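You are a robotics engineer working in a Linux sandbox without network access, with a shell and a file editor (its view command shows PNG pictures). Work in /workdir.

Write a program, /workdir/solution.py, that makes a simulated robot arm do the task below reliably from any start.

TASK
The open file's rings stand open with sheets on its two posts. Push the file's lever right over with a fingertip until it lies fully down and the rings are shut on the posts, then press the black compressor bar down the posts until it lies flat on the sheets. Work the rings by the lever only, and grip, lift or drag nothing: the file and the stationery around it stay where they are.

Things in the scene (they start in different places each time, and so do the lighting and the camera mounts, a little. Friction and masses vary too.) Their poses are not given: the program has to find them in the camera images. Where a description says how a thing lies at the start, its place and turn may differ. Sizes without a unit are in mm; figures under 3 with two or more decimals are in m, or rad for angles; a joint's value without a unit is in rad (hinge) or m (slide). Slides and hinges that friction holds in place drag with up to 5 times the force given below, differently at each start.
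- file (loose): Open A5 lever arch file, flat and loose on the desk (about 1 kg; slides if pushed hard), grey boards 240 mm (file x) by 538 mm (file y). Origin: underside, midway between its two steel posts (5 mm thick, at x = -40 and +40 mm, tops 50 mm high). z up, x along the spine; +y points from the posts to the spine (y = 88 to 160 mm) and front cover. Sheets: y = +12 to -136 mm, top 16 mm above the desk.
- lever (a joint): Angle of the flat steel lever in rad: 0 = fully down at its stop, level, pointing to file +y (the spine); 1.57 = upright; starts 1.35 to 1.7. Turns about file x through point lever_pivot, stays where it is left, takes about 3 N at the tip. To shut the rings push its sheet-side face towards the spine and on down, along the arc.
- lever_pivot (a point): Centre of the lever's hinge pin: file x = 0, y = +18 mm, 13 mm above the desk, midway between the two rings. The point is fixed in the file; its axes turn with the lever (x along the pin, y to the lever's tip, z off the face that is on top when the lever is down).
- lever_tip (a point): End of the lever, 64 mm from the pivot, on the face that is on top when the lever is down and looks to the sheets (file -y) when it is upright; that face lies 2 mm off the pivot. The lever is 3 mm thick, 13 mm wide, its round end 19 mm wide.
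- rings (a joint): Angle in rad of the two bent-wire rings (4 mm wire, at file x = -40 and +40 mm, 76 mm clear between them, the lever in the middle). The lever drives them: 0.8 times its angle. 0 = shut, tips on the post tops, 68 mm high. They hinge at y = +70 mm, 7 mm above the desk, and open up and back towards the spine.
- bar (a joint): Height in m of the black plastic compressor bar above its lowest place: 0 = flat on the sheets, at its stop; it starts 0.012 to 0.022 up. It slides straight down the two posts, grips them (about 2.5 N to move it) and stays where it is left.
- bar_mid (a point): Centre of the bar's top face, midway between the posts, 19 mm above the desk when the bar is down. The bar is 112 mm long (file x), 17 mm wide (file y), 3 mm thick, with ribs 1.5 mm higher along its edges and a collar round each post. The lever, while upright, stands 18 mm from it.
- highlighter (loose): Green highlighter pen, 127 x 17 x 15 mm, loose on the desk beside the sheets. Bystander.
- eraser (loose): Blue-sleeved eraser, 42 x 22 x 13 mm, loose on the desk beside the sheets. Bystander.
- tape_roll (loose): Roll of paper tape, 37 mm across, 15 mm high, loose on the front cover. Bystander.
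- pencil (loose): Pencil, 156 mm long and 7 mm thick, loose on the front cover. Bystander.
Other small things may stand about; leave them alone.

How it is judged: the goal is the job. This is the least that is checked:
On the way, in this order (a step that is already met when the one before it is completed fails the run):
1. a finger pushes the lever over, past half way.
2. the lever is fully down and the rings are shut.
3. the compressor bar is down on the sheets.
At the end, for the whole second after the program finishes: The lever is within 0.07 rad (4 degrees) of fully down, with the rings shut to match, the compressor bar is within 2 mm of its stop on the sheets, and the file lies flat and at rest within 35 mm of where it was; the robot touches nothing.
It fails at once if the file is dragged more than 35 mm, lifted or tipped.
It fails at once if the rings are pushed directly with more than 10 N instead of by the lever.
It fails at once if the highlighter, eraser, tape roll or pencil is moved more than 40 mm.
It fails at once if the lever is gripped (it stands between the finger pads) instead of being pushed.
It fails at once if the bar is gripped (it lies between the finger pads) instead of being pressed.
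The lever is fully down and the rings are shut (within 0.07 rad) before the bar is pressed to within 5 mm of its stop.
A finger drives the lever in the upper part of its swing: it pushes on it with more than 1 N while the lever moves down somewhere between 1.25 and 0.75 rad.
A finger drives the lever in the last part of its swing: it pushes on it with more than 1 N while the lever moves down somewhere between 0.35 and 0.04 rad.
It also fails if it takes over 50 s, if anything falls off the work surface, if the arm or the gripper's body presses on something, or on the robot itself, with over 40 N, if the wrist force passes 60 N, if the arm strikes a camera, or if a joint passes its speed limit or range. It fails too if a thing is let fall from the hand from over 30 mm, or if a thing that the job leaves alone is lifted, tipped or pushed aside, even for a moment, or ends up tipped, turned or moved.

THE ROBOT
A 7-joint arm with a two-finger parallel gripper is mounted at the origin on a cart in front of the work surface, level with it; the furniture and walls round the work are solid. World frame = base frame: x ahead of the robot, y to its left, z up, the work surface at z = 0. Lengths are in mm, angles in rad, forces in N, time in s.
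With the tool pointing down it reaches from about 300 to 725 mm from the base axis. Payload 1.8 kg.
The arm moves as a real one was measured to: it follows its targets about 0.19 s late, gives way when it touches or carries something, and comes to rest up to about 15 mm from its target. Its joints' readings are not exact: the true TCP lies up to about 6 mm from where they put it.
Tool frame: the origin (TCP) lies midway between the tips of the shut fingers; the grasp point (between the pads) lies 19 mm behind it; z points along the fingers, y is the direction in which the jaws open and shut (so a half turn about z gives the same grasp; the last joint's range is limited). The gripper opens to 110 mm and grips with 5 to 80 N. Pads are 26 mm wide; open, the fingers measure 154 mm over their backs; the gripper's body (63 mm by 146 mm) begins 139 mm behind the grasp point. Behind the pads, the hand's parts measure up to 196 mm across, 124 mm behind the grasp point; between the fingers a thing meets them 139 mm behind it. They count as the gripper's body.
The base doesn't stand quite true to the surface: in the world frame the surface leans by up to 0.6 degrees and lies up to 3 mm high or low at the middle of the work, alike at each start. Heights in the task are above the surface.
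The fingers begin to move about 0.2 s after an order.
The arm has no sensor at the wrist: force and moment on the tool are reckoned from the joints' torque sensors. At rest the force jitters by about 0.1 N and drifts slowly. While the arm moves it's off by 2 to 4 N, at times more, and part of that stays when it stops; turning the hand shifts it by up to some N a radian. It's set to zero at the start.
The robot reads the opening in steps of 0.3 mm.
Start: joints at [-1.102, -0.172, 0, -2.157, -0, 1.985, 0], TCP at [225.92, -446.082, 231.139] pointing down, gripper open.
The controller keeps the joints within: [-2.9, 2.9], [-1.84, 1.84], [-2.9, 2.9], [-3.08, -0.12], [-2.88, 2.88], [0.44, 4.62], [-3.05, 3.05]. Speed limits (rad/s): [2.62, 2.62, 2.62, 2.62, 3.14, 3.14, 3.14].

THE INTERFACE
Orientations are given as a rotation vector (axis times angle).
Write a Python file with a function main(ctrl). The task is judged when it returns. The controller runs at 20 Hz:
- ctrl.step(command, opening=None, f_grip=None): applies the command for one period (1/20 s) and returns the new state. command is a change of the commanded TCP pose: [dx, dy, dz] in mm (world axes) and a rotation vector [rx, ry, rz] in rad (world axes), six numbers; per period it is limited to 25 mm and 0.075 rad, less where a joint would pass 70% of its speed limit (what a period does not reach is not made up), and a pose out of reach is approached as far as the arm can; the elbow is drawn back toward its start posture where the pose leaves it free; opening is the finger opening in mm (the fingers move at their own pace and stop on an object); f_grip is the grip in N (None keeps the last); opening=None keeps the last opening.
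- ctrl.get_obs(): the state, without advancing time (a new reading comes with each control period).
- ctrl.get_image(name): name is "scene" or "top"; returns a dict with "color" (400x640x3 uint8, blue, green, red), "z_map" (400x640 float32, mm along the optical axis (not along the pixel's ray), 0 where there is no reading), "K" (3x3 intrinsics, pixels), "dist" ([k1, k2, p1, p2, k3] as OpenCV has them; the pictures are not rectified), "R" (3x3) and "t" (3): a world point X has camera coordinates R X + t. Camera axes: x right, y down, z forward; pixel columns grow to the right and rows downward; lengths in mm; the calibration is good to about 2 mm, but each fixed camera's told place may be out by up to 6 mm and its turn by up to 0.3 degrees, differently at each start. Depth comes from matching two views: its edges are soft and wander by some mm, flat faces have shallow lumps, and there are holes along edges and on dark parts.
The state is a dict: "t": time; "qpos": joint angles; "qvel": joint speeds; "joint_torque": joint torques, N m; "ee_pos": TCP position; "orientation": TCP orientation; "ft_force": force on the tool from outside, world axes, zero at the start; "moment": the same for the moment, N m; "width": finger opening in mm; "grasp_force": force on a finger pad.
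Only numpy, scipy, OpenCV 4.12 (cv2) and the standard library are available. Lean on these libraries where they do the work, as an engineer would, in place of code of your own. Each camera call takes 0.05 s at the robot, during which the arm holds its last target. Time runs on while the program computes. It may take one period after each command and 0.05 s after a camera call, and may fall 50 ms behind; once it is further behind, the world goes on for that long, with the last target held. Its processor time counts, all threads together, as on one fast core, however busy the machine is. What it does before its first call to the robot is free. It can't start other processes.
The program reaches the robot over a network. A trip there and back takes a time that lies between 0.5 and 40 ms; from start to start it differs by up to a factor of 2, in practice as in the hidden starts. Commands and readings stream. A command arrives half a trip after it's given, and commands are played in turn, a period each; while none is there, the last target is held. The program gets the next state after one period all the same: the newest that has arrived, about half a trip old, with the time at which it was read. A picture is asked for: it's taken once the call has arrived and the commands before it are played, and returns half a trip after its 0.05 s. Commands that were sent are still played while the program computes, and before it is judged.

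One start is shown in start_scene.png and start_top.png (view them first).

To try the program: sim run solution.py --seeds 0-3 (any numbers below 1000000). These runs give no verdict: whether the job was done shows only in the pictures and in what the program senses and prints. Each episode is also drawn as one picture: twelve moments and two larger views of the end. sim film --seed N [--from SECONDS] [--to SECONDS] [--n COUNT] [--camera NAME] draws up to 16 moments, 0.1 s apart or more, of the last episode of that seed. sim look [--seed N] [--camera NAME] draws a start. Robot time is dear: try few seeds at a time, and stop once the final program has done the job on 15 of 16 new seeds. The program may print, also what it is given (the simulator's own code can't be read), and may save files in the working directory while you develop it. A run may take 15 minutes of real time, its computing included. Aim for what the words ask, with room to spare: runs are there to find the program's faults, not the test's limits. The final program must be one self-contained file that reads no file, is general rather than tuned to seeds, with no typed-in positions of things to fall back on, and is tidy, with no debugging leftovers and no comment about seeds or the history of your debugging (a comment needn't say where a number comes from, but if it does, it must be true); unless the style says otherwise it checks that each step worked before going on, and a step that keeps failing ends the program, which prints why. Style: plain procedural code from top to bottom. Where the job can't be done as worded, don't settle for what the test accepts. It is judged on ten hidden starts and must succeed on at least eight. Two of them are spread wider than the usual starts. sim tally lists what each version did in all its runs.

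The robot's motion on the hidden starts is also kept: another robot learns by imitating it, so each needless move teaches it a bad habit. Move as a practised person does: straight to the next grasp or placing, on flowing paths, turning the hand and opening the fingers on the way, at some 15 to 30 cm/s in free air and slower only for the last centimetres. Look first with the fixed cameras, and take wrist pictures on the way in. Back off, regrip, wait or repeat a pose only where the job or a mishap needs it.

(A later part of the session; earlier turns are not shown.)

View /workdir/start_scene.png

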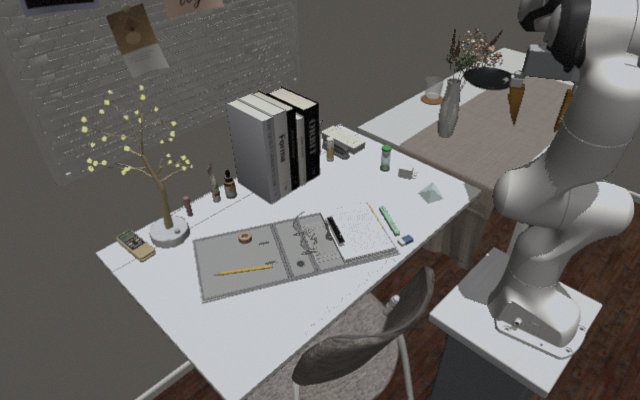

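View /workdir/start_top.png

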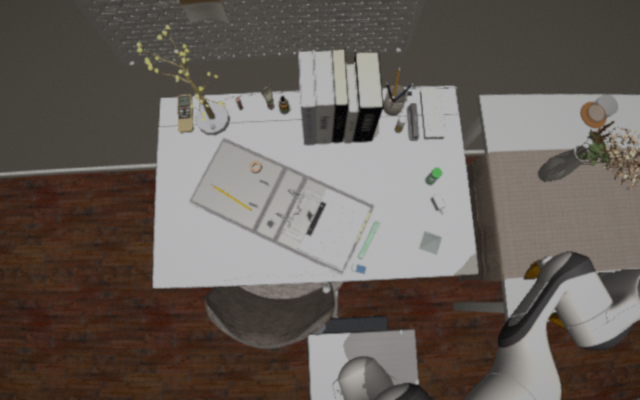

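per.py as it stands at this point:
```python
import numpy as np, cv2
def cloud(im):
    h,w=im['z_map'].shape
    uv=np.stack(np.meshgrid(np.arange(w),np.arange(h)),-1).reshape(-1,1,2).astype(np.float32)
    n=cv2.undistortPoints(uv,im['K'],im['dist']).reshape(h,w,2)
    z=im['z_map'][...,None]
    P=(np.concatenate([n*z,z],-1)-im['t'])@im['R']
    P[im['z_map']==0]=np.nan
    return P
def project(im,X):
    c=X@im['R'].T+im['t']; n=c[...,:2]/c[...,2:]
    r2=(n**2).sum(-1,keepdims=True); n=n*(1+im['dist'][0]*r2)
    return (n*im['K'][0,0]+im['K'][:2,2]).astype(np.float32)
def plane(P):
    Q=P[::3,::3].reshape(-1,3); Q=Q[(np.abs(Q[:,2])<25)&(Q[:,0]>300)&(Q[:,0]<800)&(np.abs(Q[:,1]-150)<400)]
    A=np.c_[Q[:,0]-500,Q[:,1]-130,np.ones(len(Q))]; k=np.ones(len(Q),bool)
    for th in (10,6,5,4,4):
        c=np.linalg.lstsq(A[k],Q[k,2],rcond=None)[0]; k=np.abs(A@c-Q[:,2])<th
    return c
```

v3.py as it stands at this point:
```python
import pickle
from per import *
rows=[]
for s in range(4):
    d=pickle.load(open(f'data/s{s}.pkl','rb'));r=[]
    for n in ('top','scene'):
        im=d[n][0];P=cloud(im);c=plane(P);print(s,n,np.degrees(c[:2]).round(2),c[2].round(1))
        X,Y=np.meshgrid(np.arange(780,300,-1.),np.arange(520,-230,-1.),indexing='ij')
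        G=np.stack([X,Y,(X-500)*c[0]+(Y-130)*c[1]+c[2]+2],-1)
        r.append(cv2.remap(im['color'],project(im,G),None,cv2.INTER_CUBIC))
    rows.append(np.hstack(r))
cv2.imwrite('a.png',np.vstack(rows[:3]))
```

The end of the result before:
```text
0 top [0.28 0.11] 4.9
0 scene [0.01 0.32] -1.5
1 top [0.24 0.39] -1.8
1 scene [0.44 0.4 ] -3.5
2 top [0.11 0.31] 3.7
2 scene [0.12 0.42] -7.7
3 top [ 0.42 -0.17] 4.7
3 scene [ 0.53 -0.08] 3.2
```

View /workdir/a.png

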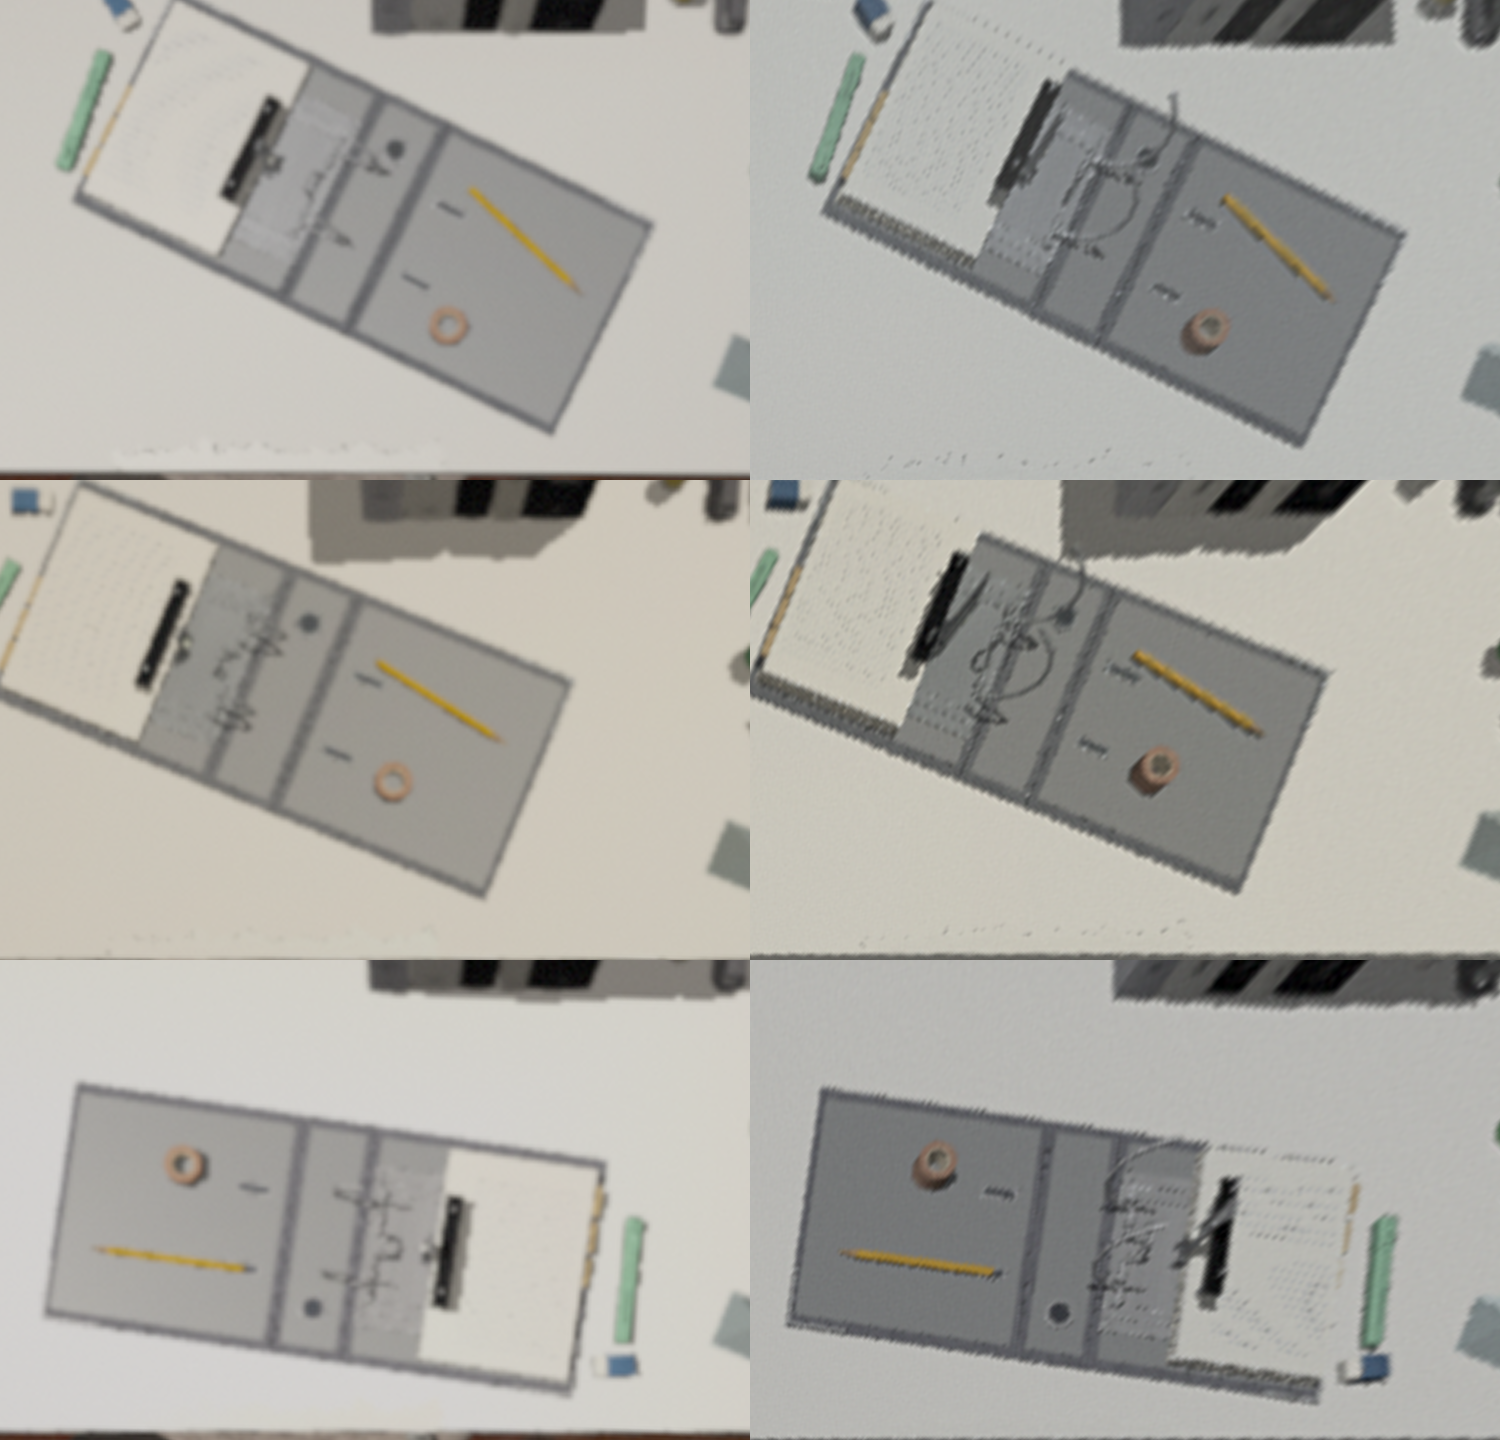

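```bash
cd /workdir; cat > per.py <<'E'
import numpy as np, cv2
from scipy import ndimage, optimize
from scipy.spatial.transform import Rotation as Rot
def rays(im):
    h,w=im['z_map'].shape
    K=im['K'];k1=im['dist'][0]
    uv=np.stack(np.meshgrid(np.arange(w),np.arange(h)),-1).reshape(-1,1,2).astype(np.float32)
    return cv2.undistortPoints(uv,im['K'],im['dist']).reshape(h,w,2)
def cloud(im):
    n=rays(im)
    z=im['z_map'][...,None]
    P=(np.concatenate([n*z,z],-1)-im['t'])@im['R']
    P[im['z_map']==0]=np.nan
    return P
def project(im,X):
    c=X@im['R'].T+im['t']; n=c[...,:2]/c[...,2:]
    r2=(n**2).sum(-1,keepdims=True); n=n*(1+im['dist'][0]*r2)
    return (n*im['K'][0,0]+im['K'][:2,2]).astype(np.float32)
def plane(P):
    Q=P[::3,::3].reshape(-1,3); Q=Q[(np.abs(Q[:,2])<25)&(Q[:,0]>300)&(Q[:,0]<800)&(np.abs(Q[:,1])<600)]
    A=np.c_[Q[:,:2],np.ones(len(Q))]; k=np.ones(len(Q),bool)
    for th in (10,6,5,4,4):
        c=np.linalg.lstsq(A[k],Q[k,2],rcond=None)[0]; k=np.abs(A@c-Q[:,2])<th
    return c
def level(im):
    """camera re-referenced so that the desk is z=0"""
    c=plane(cloud(im)); n=np.array([-c[0],-c[1],1]);n/=np.linalg.norm(n)
    Q=Rot.align_vectors([n],[[0,0,1]])[0].as_matrix()
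    p=np.array([550,0,0.]);q=np.array([550,0,550*c[0]+c[2]])
    return dict(im,R=im['R']@Q,t=im['t']+im['R']@(q-Q@p))
def tow(pose,X):
    c,s=np.cos(pose[2]),np.sin(pose[2])
    return X@np.array([[c,s,0],[-s,c,0],[0,0,1]])+[pose[0],pose[1],0]
def coarse(im):
    cell=4
    X,Y=np.meshgrid(np.arange(200,950,cell),np.arange(-550,650,cell),indexing='ij')
    P=cloud(im)
    H=cv2.remap(P[...,2].astype(np.float32),project(im,np.stack([X,Y,0*X+20],-1)),None,cv2.INTER_NEAREST)
    H=np.nan_to_num(H,nan=8)
    H=np.where((H<-15)|(H>45),-15,H).astype(np.float32)
    u,v=np.meshgrid(np.arange(-40,41)*cell,np.arange(-40,41)*cell,indexing='ij')
    best=[]
    for a in np.radians(np.arange(0,360,5)):
        x=u*np.cos(a)+v*np.sin(a);y=-u*np.sin(a)+v*np.cos(a)-50
        T=np.full(x.shape,2,np.float32)
        T[(np.abs(x)<105)&(y>-136)&(y<12)]=16
        T[(np.abs(x)<56)&(np.abs(y)<8.5)]=34
        M=((np.abs(x)<125)&(y>-150)&(y<50)).astype(np.float32)
        r=cv2.matchTemplate(H,T,cv2.TM_SQDIFF,mask=M)/M.sum()
        m,_,(j,i),_=cv2.minMaxLoc(r)
        best.append((m,X[i+40,j+40]-50*np.sin(a),Y[i+40,j+40]+50*np.cos(a),a))
    best.sort()
    return np.array(best[0][1:]),best
E
cat > v3.py <<'E'
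import pickle,time
from per import *
rows=[]
for s in range(4):
    d=pickle.load(open(f'data/s{s}.pkl','rb'));r=[]
    t=time.process_time();top=level(d['top'][0]);t1=time.process_time();pose,b=coarse(top);print(pose,t1-t,time.process_time()-t1,[(round(q[0]),round(np.degrees(q[3]))) for q in b[:10]])
    for n in ('top','scene'):
        im=level(d[n][0])
        X,Y=np.meshgrid(np.arange(-150,150,1.),np.arange(-200,450,1.),indexing='ij')
        G=tow(pose,np.stack([X,Y,0*X+2],-1))
        r.append(cv2.remap(im['color'],project(im,G),None,cv2.INTER_CUBIC))
        for x in(-120,120): cv2.line(r[-1],(0,x+150),(650,x+150),(0,0,255))
        for y in(-145,0,88,160,393): cv2.line(r[-1],(y+200,0),(y+200,300),(0,0,255))
    rows.append(np.hstack(r))
cv2.imwrite('a.png',np.vstack(rows))
E
python3 v3.py
```

View /workdir/a.png

```text
[622.86908691 268.68461065   2.70526034] 0.03890004800000013 0.2857314929999999 [(30, 155), (36, 150), (38, 160), (48, 145), (49, 165), (57, 335), (59, 340), (59, 170), (60, 140), (61, 330)]
[618.89899283 351.01536896   2.7925268 ] 0.03112632400000015 0.27766819399999987 [(25, 160), (27, 155), (32, 165), (37, 150), (43, 170), (48, 145), (50, 340), (51, 335), (52, 175), (53, 345)]
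[484.68240888  75.24038765   6.10865238] 0.030494193999999863 0.2834263269999999 [(24, 350), (26, 355), (32, 345), (36, 0), (43, 340), (47, 5), (50, 170), (51, 175), (55, 335), (55, 165)]
[584.68240888 -24.75961235   6.10865238] 0.028998853000000047 0.2780432639999999 [(23, 350), (29, 345), (29, 355), (39, 340), (40, 0), (43, 170), (46, 175), (47, 165), (48, 335), (50, 5)]
```

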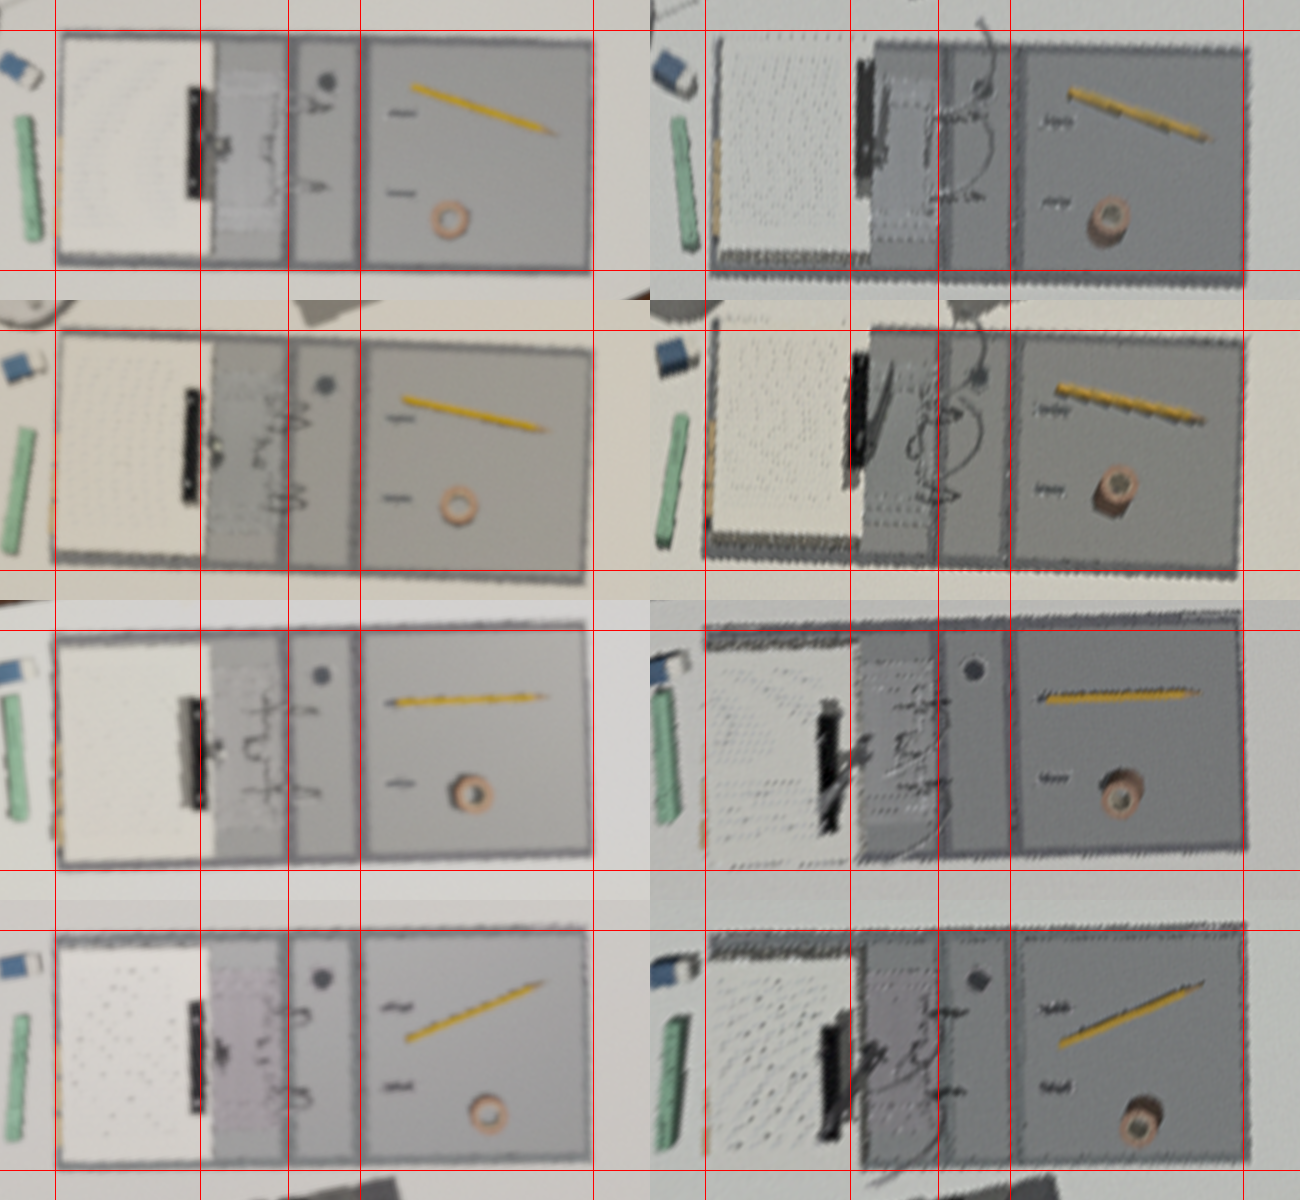

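```bash
cd /workdir; cat >> per.py <<'E'
def refine(im,pose):
    gray=np.log(im['color'].mean(2,dtype=np.float32)+5)
    mid=[(x,y,1,0) for x in(-116.5,116.5) for y in range(40,380,20)]+[(x,y,0,1) for y in (88,160) for x in range(-100,101,20)]
    mid=np.array(mid,float);p=np.c_[mid[:,:2],np.full(len(mid),2.5)];n=np.c_[mid[:,2:],np.zeros(len(mid))];al=n[:,[1,0,2]]
    for reach in (28,8):
        off=np.arange(-reach-8,reach+8.1,.5);s=np.arange(-9,10,3.)
        G=p[:,None,None]+n[:,None,None]*off[None,:,None,None]+al[:,None,None]*s[None,None,:,None]
        uv=project(im,tow(pose,G))
        pr=cv2.remap(gray,uv.reshape(len(mid),-1,2),None,cv2.INTER_LINEAR).reshape(uv.shape[:3]).mean(2)
        pr=ndimage.gaussian_filter1d(pr,3,axis=1)
        ridge=np.minimum(pr[:,:-32],pr[:,32:])-pr[:,16:-16]
        d=off[16:-16][ridge.argmax(1)]
        A=np.c_[n[:,:2],n[:,1]*p[:,0]-n[:,0]*p[:,1]]
        x=optimize.least_squares(lambda x:A@x-d,np.zeros(3),loss='soft_l1',f_scale=1.,x_scale=[1,1,.01]).x
        x=optimize.least_squares(lambda x:A@x-d,x,loss='cauchy',f_scale=2.,x_scale=[1,1,.01]).x
        pose=np.r_[tow(pose,np.r_[x[:2],0])[:2],pose[2]+x[2]]
    r=A@x-d
    return pose,r
E
cat > v3.py <<'E'
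import pickle,time
from per import *
np.set_printoptions(precision=2,suppress=True,linewidth=200)
rows=[]
for s in range(4):
    d=pickle.load(open(f'data/s{s}.pkl','rb'));r=[]
    top=level(d['top'][0]);pose0,b=coarse(top)
    for n in ('top','scene'):
        im=level(d[n][0]);t=time.process_time()
        pose,res=refine(im,pose0);print(s,n,pose[:2],np.degrees(pose[2]).round(2),(np.abs(res)<2.5).mean().round(2),[float(np.median(q).round(1)) for q in np.split(res,[17,34,45])],time.process_time()-t)
        X,Y=np.meshgrid(np.arange(-75,75,.5),np.arange(-100,225,.5),indexing='ij')
        G=tow(pose,np.stack([X,Y,0*X+36],-1))
        r.append(cv2.remap(im['color'],project(im,G),None,cv2.INTER_CUBIC))
        cv2.rectangle(r[-1],(200-17,150-112),(200+17,150+112),(0,0,255))
    rows.append(np.hstack(r))
cv2.imwrite('a.png',np.vstack(rows))
E
python3 v3.py
cat > e1.py <<'E'
import sys,pickle;sys.path.insert(0,'/workdir')
E
cat per.py >> e1.py; cat >> e1.py <<'E'
def main(ctrl):
    D={'top':ctrl.get_image('top'),'scene':ctrl.get_image('scene'),'log':[],'shots':[]}
    top=level(D['top']);pose,_=refine(top,coarse(top)[0]);D['pose']=pose
    o=ctrl.get_obs();p=o['ee_pos'].copy();R=Rot.from_rotvec(o['orientation'])
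    def go(p1,R1,T,hold):
        nonlocal p,R,o
        p0=p.copy();R0=R;dr=(R1*R0.inv()).as_rotvec();n=int(T*20)
        for i in range(1,n+hold+1):
            u=min(1,i/n);u=u**3*(10-15*u+6*u*u)
            pn=p0+(p1-p0)*u;Rn=Rot.from_rotvec(dr*u)*R0
            o=ctrl.step(np.r_[pn-p,(Rn*R.inv()).as_rotvec()],opening=0,f_grip=40);p,R=pn,Rn
            D['log'].append(dict(o,cmd=p.copy(),cr=R.as_rotvec()))
    def shot():
        D['shots'].append((ctrl.get_obs(),ctrl.get_image('scene'),ctrl.get_image('top')))
    yaw=(pose[2]+np.pi/2)%np.pi-np.pi/2
    Rd=Rot.from_euler('z',yaw)*Rot.from_euler('x',np.pi)
    go(tow(pose,np.array([0,-30,130.])),Rd,3.5,15);shot()
    go(tow(pose,np.array([0,-60,70.])),Rd,1,15);shot()
    go(tow(pose,np.array([-150,-60,120.]))if pose[2]%(2*np.pi)>4.7 or pose[2]<1.5 else tow(pose,np.array([150,-60,120.])),Rot.from_euler('z',-0.75)*Rot.from_euler('x',np.pi),1.5,12);shot()
    go(p,Rot.from_euler('z',0.82)*Rot.from_euler('x',np.pi),2.2,12);shot()
    pickle.dump(D,open('/workdir/data/e1.pkl','wb'))
E
sim run e1.py --seeds 2
```

View /workdir/a.png

```text
0 top [625.08 265.5 ] 153.89 0.7 [-7.6, 0.5, -0.7, 0.4] 0.0236093180000001
0 scene [613.82 264.94] 153.98 0.7 [-7.5, 0.5, -1.4, 0.6] 0.019225994999999996
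1 top [615.53 353.61] 157.68 0.66 [-0.6, 7.4, -0.5, 0.4] 0.01930621500000007
1 scene [628.26 346.18] 157.59 0.68 [-7.7, 0.6, -0.3, 0.4] 0.020271104999999956
2 top [486.23  74.46] 351.6 0.7 [-0.5, 7.2, -0.6, 0.4] 0.01882768499999976
2 scene [474.81  79.7 ] 351.69 0.7 [-6.6, 0.6, -0.5, 0.5] 0.020441866000000086
3 top [587.3  -26.47] 350.98 0.7 [-0.5, 8.0, -0.6, 0.4] 0.023509496999999602
3 scene [583.17 -19.69] 350.95 0.68 [-8.0, 0.5, -0.0, 0.0] 0.020366136000000257
seed 2: ran (13.06 s, 0.28 s of it while the program computed)
  peaks (forces smoothed over 0.04 s; joint_speed as a share of its limit): {'wrist_N': 0.8, 'joint_speed': 0.37}
seed 2 drawn, picture: /workdir/pics/film_5_2.png
1 run
```

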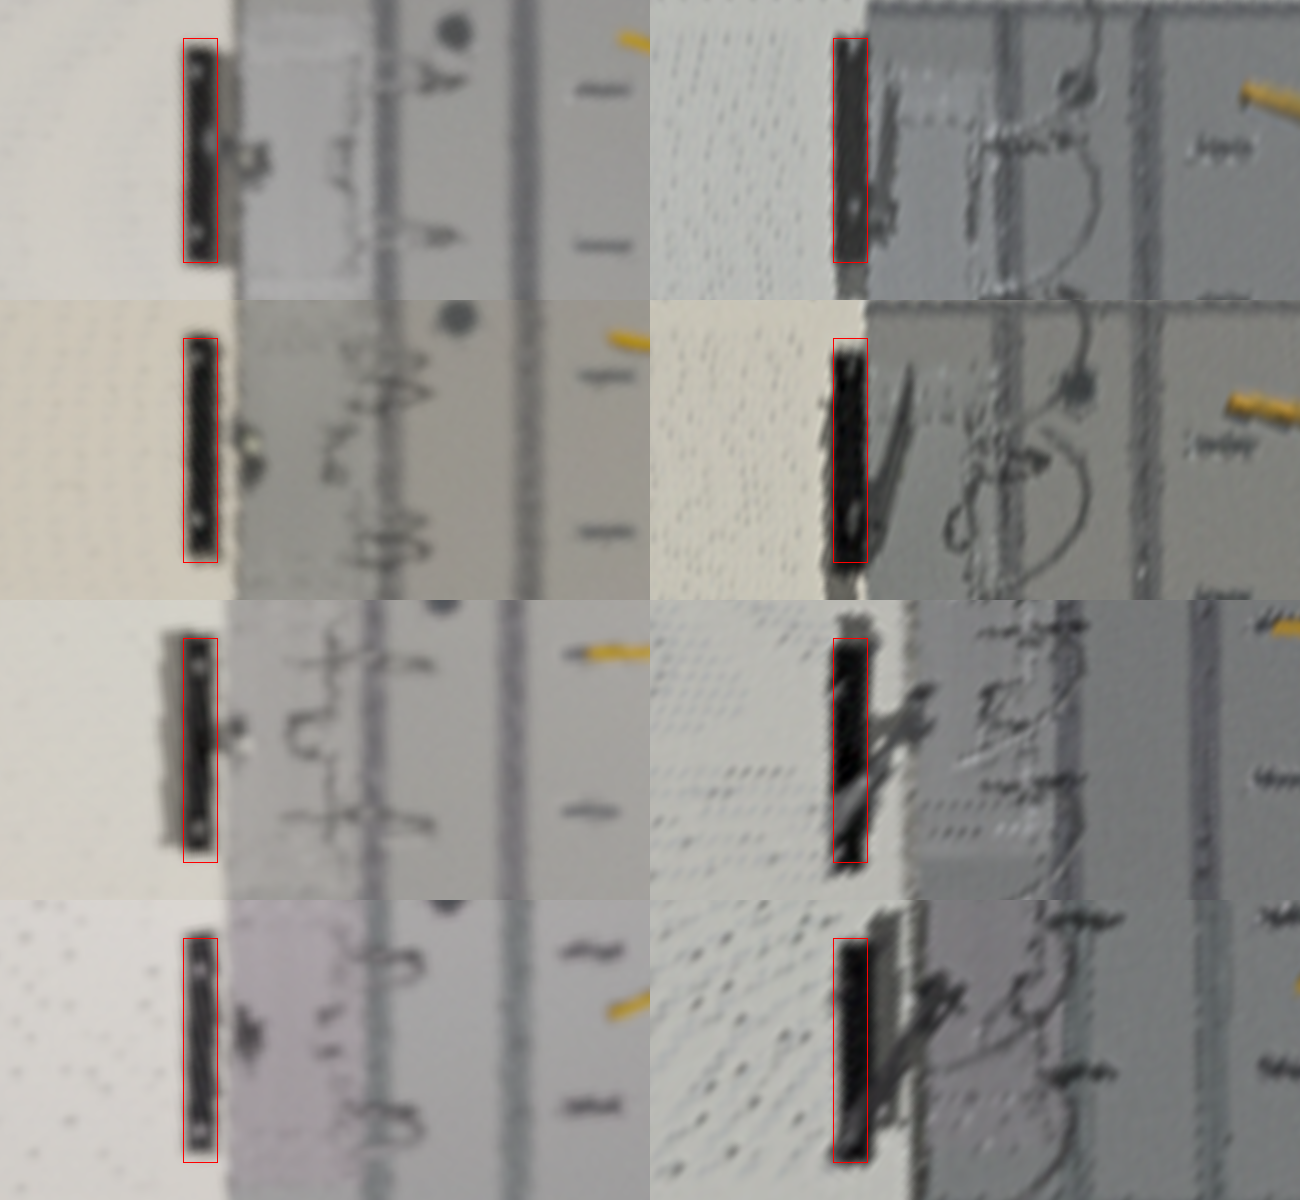

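```bash
cd /workdir; sed -i 's/116.5/112.7/g' per.py; python3 v3.py; cat > v4.py <<'E'
import pickle
from per import *
np.set_printoptions(precision=2,suppress=True,linewidth=200)
D=pickle.load(open('data/e1.pkl','rb'))
rows=[]
for o,sc,tp in D['shots']:
    r=[]
    for im in (sc,):
        u=project(im,o['ee_pos']);x,y=int(u[0])-60,int(u[1])-100
        c=cv2.resize(im['color'][y:y+120,x:x+120],None,fx=4,fy=4,interpolation=cv2.INTER_CUBIC)
        cv2.circle(c,(int((u[0]-x+.5)*4),int((u[1]-y+.5)*4)),3,(0,0,255))
        z=im['z_map'][y:y+120,x:x+120];z0=(im['R']@o['ee_pos']+im['t'])[2]
        zz=cv2.applyColorMap(np.clip((z-z0+160)*.9,0,255).astype(np.uint8),cv2.COLORMAP_TURBO);zz[z==0]=0
        r+=[c,cv2.resize(zz,None,fx=4,fy=4,interpolation=cv2.INTER_NEAREST)]
    rows.append(np.vstack(r))
cv2.imwrite('a.png',np.hstack(rows))
for l in D['log'][::4]: print(round(l['t'],2),l['cmd'],l['ee_pos']-l['cmd'],np.degrees((Rot.from_rotvec(l['orientation'])*Rot.from_rotvec(l['cr']).inv()).as_rotvec()),l['ft_force'],l['width'])
E
python3 v4.py
```

View /workdir/a.png

View /workdir/pics/film_5_2.png

```text
0 top [621.98 266.95] 153.93 1.0 [-0.4, 0.6, -1.0, 0.5] 0.02179512700000008
0 scene [610.85 266.38] 153.98 0.96 [-0.5, 0.6, -0.8, 0.6] 0.01879793399999996
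1 top [618.91 352.22] 157.64 0.95 [-0.1, 0.4, -0.2, 0.4] 0.018848044000000064
1 scene [624.62 347.58] 157.77 0.98 [-0.5, 0.5, -0.2, 0.3] 0.01802209399999999
2 top [482.83  74.94] 351.54 0.98 [0.0, 0.0, -0.6, 0.4] 0.017281243999999862
2 scene [477.16  79.31] 351.53 1.0 [-0.0, -0.1, -0.3, 0.7] 0.01829582399999996
3 top [583.96 -25.92] 350.95 1.0 [-1.0, 1.0, -0.5, 0.4] 0.01845057399999961
3 scene [585.34 -19.98] 350.98 0.88 [-1.9, 1.2, -0.1, -0.0] 0.018717534999999952
0.44 [ 226.22 -446.56  232.05] [-0.02 -0.01  0.  ] [ 0. -0. -0.] [ 0.12 -0.16 -0.08] 110.376
0.64 [ 227.04 -444.97  231.72] [-0.84 -1.6   0.33] [ 0.   -0.   -0.18] [ 0.19 -0.15 -0.04] 103.66
0.84 [ 230.65 -438.04  230.28] [-3.56 -8.08  1.78] [-0.01  0.02 -0.83] [-0.36 -0.66  0.01] 27.156
1.04 [ 238.36 -423.21  227.2 ] [ -6.68 -18.72   3.38] [ 0.11  0.17 -1.78] [ 0.09 -2.06  1.34] 0.584
1.24 [ 250.78 -399.34  222.24] [-10.95 -28.13   4.08] [ 0.5   0.59 -2.78] [0.1  0.29 1.4 ] 0.584
1.44 [ 267.9  -366.44  215.41] [-16.   -36.76   6.25] [ 0.66  1.13 -3.67] [ 0.8  -1.56 -0.72] 0.584
1.64 [ 289.19 -325.52  206.91] [-19.4  -44.9    8.34] [ 0.52  1.4  -4.43] [-0.37 -2.41 -0.04] 0.584
1.84 [ 313.74 -278.33  197.11] [-21.17 -50.15   9.7 ] [ 0.47  1.44 -4.94] [ 0.84 -1.15 -1.56] 0.584
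2.04 [ 340.36 -227.16  186.48] [-22.42 -52.81  10.63] [ 0.39  1.38 -4.97] [ 0.47 -2.31 -0.76] 0.584
2.24 [ 367.69 -174.63  175.57] [-23.32 -53.18  11.16] [ 0.22  1.25 -4.71] [-1.47  1.39  0.33] 0.584
2.44 [ 394.32 -123.46  164.94] [-23.56 -51.36  11.4 ] [-0.09  1.07 -4.52] [-0.3  -0.09 -2.15] 0.584
2.64 [418.87 -76.27 155.14] [-24.71 -47.79  13.68] [-0.66  0.63 -4.15] [ 1.12 -0.43 -0.44] 0.584
2.84 [440.16 -35.34 146.64] [-25.6 -43.1  12.4] [-1.14  0.15 -3.55] [-0.38  0.12 -1.85] 0.584
3.04 [457.27  -2.45 139.81] [-24.54 -34.75   9.55] [-0.84 -0.06 -2.89] [-0.43 -0.4  -0.23] 0.584
3.24 [469.7   21.43 134.85] [-19.92 -23.48   8.2 ] [-0.01 -0.16 -2.19] [0.99 0.62 0.17] 0.584
3.44 [477.41  36.25 131.77] [-15.07 -14.52   6.22] [ 0.29 -0.03 -1.29] [ 0.25  0.38 -0.62] 0.584
3.64 [481.01  43.18 130.33] [-10.62  -6.01   3.71] [ 0.37  0.15 -0.38] [0.61 0.65 1.26] 0.584
3.84 [481.84  44.77 130.  ] [-7.42 -0.39  2.07] [0.45 0.3  0.25] [-0.64  1.61  1.38] 0.584
4.04 [481.85  44.79 130.  ] [-6.01  0.46  1.56] [0.5  0.35 0.45] [0.16 0.69 1.3 ] 0.584
4.24 [481.85  44.79 130.  ] [-5.8   0.01  1.63] [0.52 0.36 0.47] [-0.01  0.7   1.85] 0.584
4.44 [481.85  44.79 130.  ] [-5.78  0.14  1.8 ] [0.54 0.34 0.48] [0.79 0.98 2.14] 0.584
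4.64 [481.85  44.79 130.  ] [-5.83  0.32  1.83] [0.55 0.35 0.49] [0.88 1.14 2.43] 0.584
4.96 [481.59  43.07 126.52] [-5.66  2.16  5.19] [0.58 0.37 0.49] [1.12 1.04 2.34] 0.584
5.16 [480.46  35.36 110.95] [-3.02  8.17 18.72] [0.58 0.29 0.46] [1.1  1.14 2.46] 0.584
5.36 [478.86  24.53  89.05] [ 1.44 11.67 28.07] [0.55 0.06 0.03] [-1.32  1.43  2.07] 0.584
5.56 [477.72  16.83  73.48] [ 1.04  8.19 20.46] [ 0.47  0.2  -0.69] [-0.7   1.31  0.81] 0.584
5.76 [477.47  15.11  70.  ] [-1.12  2.38  6.12] [ 0.48  0.54 -0.97] [ 0.06 -0.08  0.43] 0.584
5.96 [477.47  15.11  70.  ] [-1.46  1.1   1.74] [ 0.51  0.68 -0.98] [-0.48  0.82  1.3 ] 0.584
6.16 [477.47  15.11  70.  ] [-1.22  2.18  1.82] [ 0.52  0.63 -0.85] [-0.15  1.3   1.22] 0.584
6.36 [477.47  15.11  70.  ] [-1.21  2.31  1.84] [ 0.52  0.63 -0.82] [0.23 0.82 0.93] 0.584
6.67 [477.41  15.12  70.02] [-1.13  2.15  1.86] [ 0.53  0.62 -0.81] [-0.03  0.92  0.9 ] 0.584
6.88 [472.2   15.89  71.77] [4.08 1.44 0.1 ] [0.54 0.62 0.41] [0.18 0.89 0.94] 0.584
7.08 [453.27  18.68  78.15] [21.08 -1.65 -6.96] [0.56 0.72 4.26] [ 0.39  0.13 -0.15] 0.584
7.28 [421.6   23.36  88.82] [ 39.49  -5.41 -16.07] [0.32 0.85 7.68] [-0.04  0.33  0.27] 0.584
7.47 [384.94  28.77 101.18] [ 51.39  -8.13 -19.65] [-0.16  0.4   9.38] [ 0.18  0.81 -0.67] 0.584
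7.67 [353.27  33.45 111.85] [ 46.99  -7.94 -16.82] [-0.2   0.57  8.64] [ 1.03 -0.41 -1.85] 0.584
7.88 [334.34  36.24 118.23] [ 32.64  -6.35 -10.01] [-0.32  0.54  6.  ] [ 0.12 -0.41 -0.57] 0.584
8.07 [329.13  37.01 119.98] [17.04 -5.67 -3.52] [-0.49  0.06  2.85] [-0.28  1.3   1.64] 0.584
8.28 [329.07  37.02 120.  ] [10.21 -6.29 -0.75] [-0.64 -0.52  1.32] [-0.63 -0.05  0.03] 0.584
8.47 [329.07  37.02 120.  ] [ 8.95 -6.1  -1.  ] [-0.67 -0.55  0.98] [ 0.94 -0.16 -0.37] 0.584
8.68 [329.07  37.02 120.  ] [ 8.82 -5.27 -1.03] [-0.65 -0.55  0.9 ] [ 0.61 -0.45 -0.36] 0.584
8.99 [329.07  37.02 120.  ] [ 8.79 -4.12 -0.9 ] [-0.46 -0.56  0.57] [ 1.28 -0.78 -0.51] 0.584
9.19 [329.07  37.02 120.  ] [ 8.66 -3.05 -0.86] [-0.28 -0.56 -1.91] [ 0.81 -1.61 -0.61] 0.584
9.39 [329.07  37.02 120.  ] [ 8.31  0.29 -0.73] [ 0.09 -0.54 -6.61] [ 0.05 -0.72 -0.47] 0.584
9.59 [329.07  37.02 120.  ] [ 8.09  1.14 -0.42] [  0.23  -0.53 -10.91] [-0.54 -0.3   0.63] 0.584
9.79 [329.07  37.02 120.  ] [ 7.96  0.76 -0.09] [  0.25  -0.53 -14.28] [-0.3   0.73 -0.09] 0.584
9.99 [329.07  37.02 120.  ] [7.93 0.67 0.1 ] [  0.26  -0.54 -16.07] [ 0.63 -0.17 -0.42] 0.584
10.19 [329.07  37.02 120.  ] [ 7.85  0.78 -0.09] [  0.27  -0.51 -15.93] [ 0.19  0.42 -0.95] 0.584
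10.39 [329.07  37.02 120.  ] [ 7.73  1.03 -0.67] [  0.27  -0.47 -13.89] [-1.13  1.32  0.51] 0.584
10.59 [329.07  37.02 120.  ] [ 7.53  1.4  -1.42] [  0.26  -0.42 -10.39] [-0.62  0.91 -0.41] 0.584
10.79 [329.07  37.02 120.  ] [ 7.37  1.82 -2.  ] [ 0.26 -0.38 -6.28] [-0.52  1.47 -0.17] 0.584
10.99 [329.07  37.02 120.  ] [ 7.27  2.19 -2.22] [ 0.26 -0.36 -2.81] [-0.41 -0.25 -0.66] 0.584
11.19 [329.07  37.02 120.  ] [ 7.28  2.24 -2.21] [ 0.26 -0.37 -1.31] [-0.6   0.53 -0.09] 0.584
11.39 [329.07  37.02 120.  ] [ 7.28  2.25 -2.21] [ 0.25 -0.37 -0.94] [-0.9   0.51  0.39] 0.584
11.59 [329.07  37.02 120.  ] [ 7.27  2.25 -2.22] [ 0.25 -0.37 -0.79] [-0.9   0.53  0.17] 0.584
```

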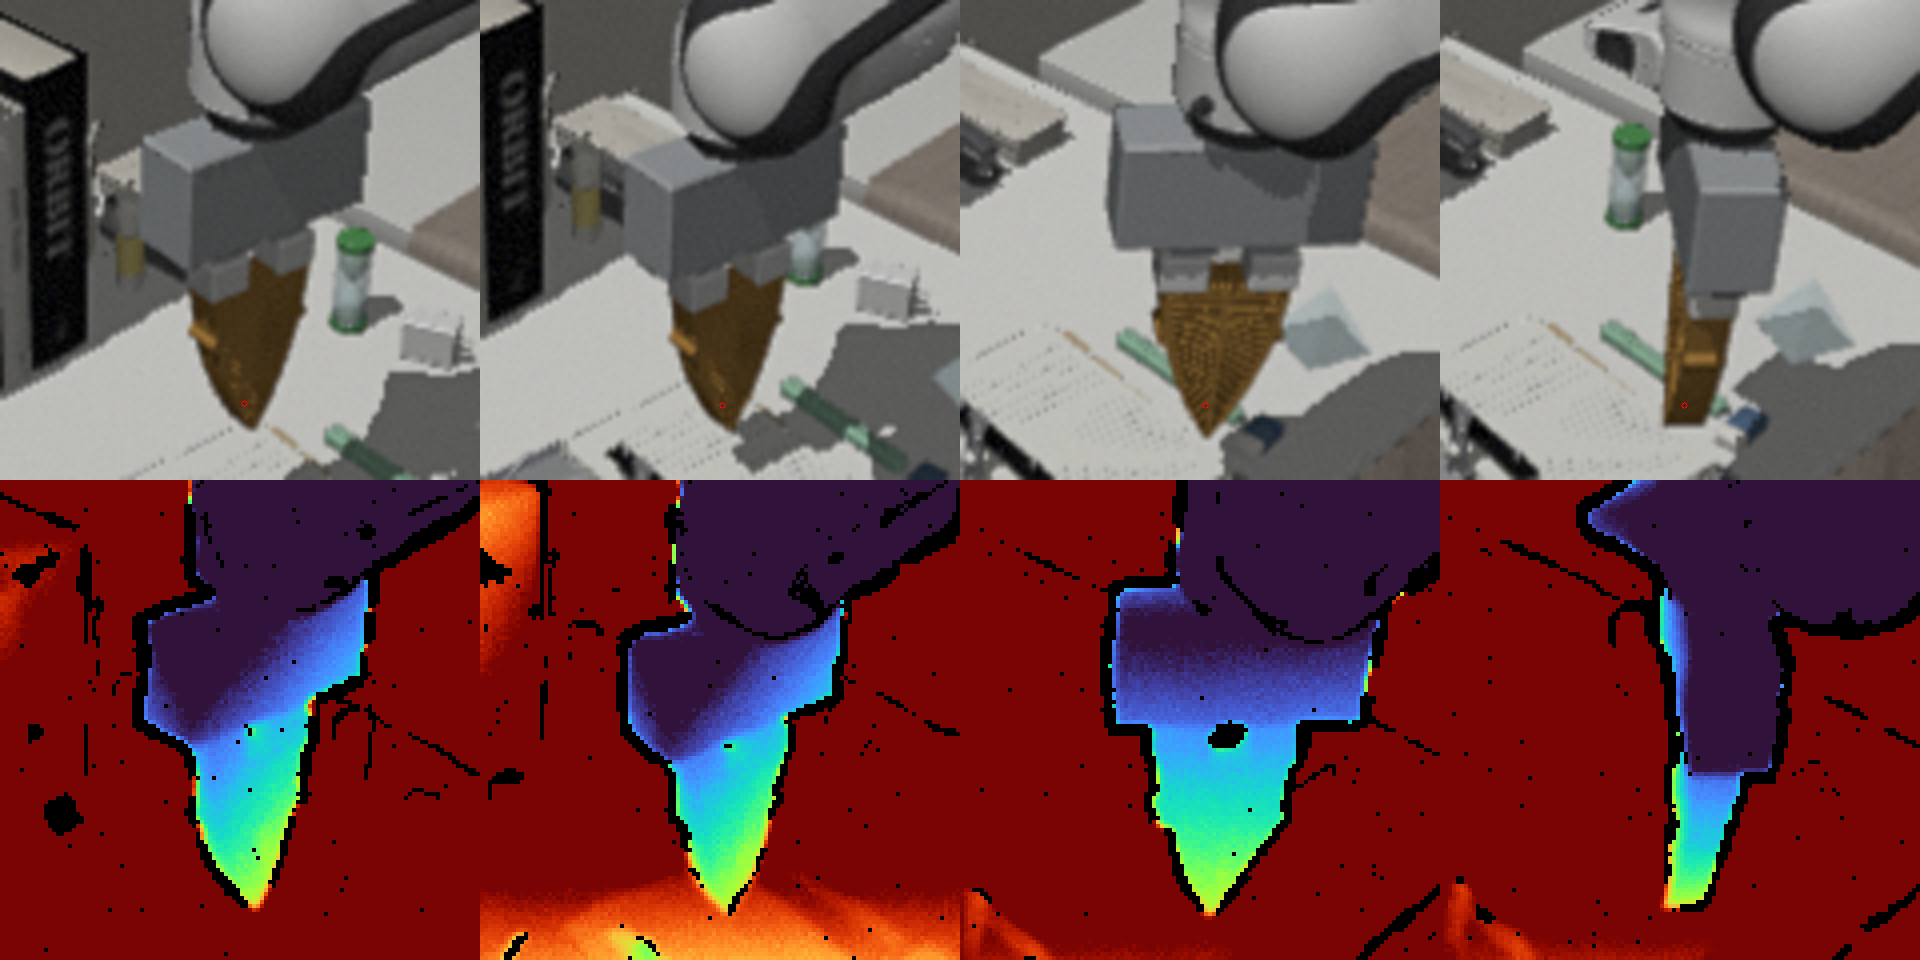

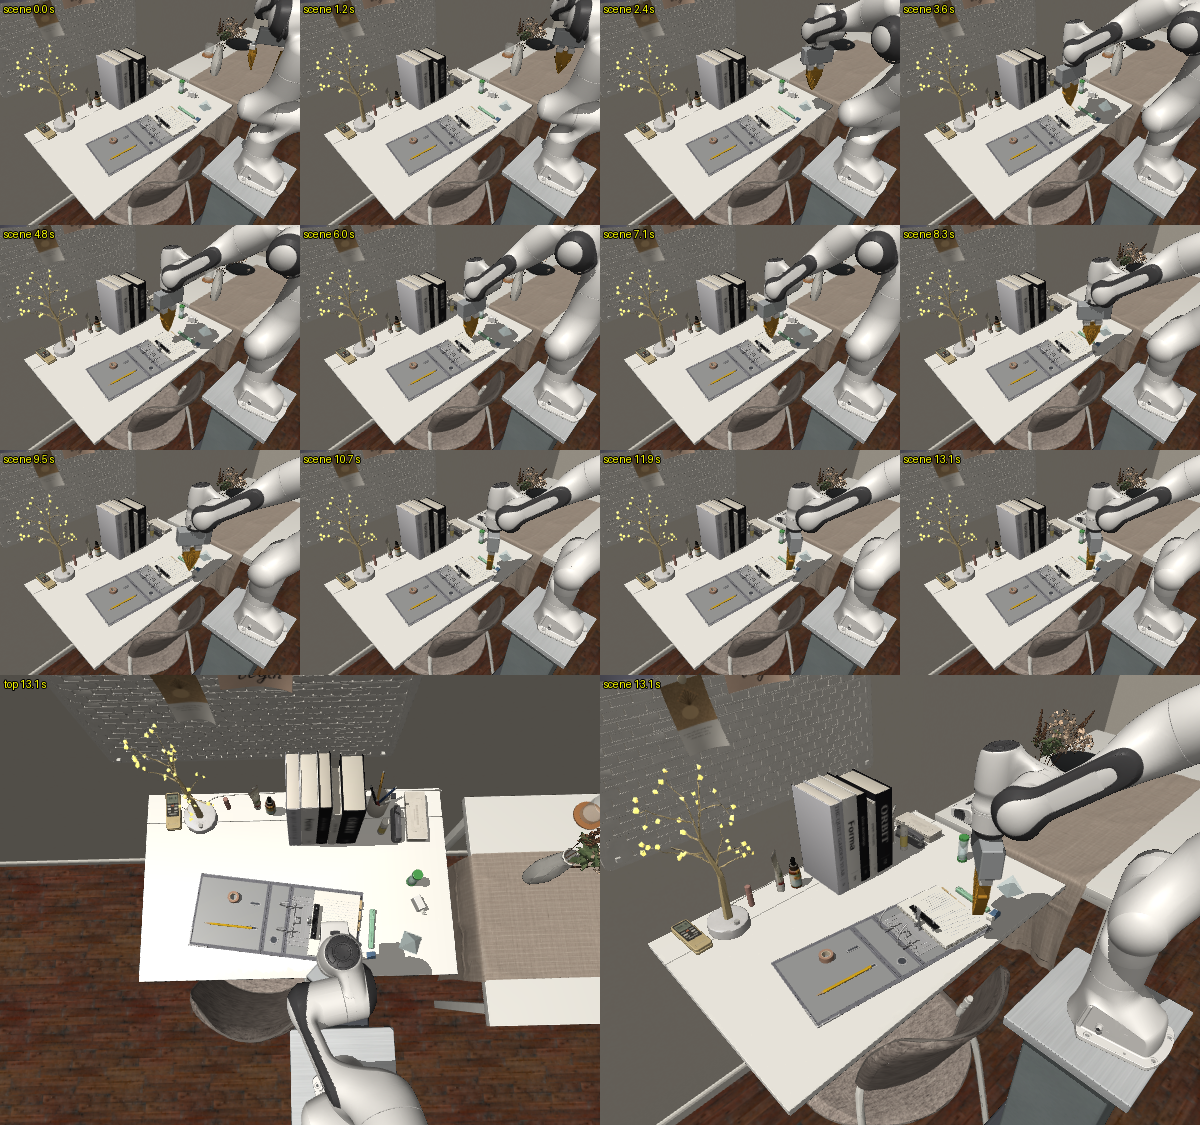

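```bash
cd /workdir; cat > v5.py <<'E'
import pickle
from per import *
np.set_printoptions(precision=2,suppress=True,linewidth=200)
D=pickle.load(open('data/e1.pkl','rb'))
L=level(D['scene'])
cv=np.full((1000,1600,3),255,np.uint8)
cols=[(255,0,0),(0,160,0),(0,0,255),(200,0,200)]
M=[]
for k,(o,sc,tp) in enumerate(D['shots']):
    im=dict(sc,R=L['R'],t=L['t']);P=cloud(im)
    T=(P-o['ee_pos'])@Rot.from_rotvec(o['orientation']).as_matrix()
    W=(P-o['ee_pos'])
    m=(np.abs(T[...,0])<50)&(np.abs(T[...,1])<90)&(T[...,2]<25)&(T[...,2]>-230)
    Q=T[m]
    for q in Q:
        cv2.circle(cv,(int(400+q[1]*4),int(920+q[2]*4)),1,cols[k]);cv2.circle(cv,(int(1200+q[0]*4),int(920+q[2]*4)),1,cols[k])
    u=project(im,o['ee_pos']);x,y=int(u[0])-30,int(u[1])-50
    c=im['color'][y:y+60,x:x+60].astype(np.float32)
    s=(c[...,2]-c[...,0])/(c[...,2]+c[...,0]+10)
    M.append(cv2.resize(np.clip(s*400,0,255).astype(np.uint8),None,fx=6,fy=6,interpolation=cv2.INTER_NEAREST))
    print(c[35,28:33].astype(int).tolist())
for h in range(0,221,20): cv2.line(cv,(0,920-4*h),(1600,920-4*h),(200,200,200))
for c in (400,1200):
  for h in range(-80,81,20): cv2.line(cv,(c+4*h,0),(c+4*h,1000),(200,200,200) if h else (0,0,0))
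cv2.imwrite('a.png',cv);cv2.imwrite('b.png',np.hstack(M))
E
python3 v5.py
```

View /workdir/a.png

View /workdir/b.png

```text
[[21, 48, 67], [25, 52, 68], [26, 52, 70], [21, 48, 66], [23, 50, 68]]
[[27, 52, 69], [21, 48, 69], [23, 51, 69], [24, 50, 69], [27, 51, 70]]
[[35, 74, 102], [34, 66, 90], [32, 66, 89], [23, 54, 77], [36, 73, 98]]
[[35, 74, 100], [35, 71, 97], [33, 68, 91], [37, 78, 108], [46, 92, 122]]
```

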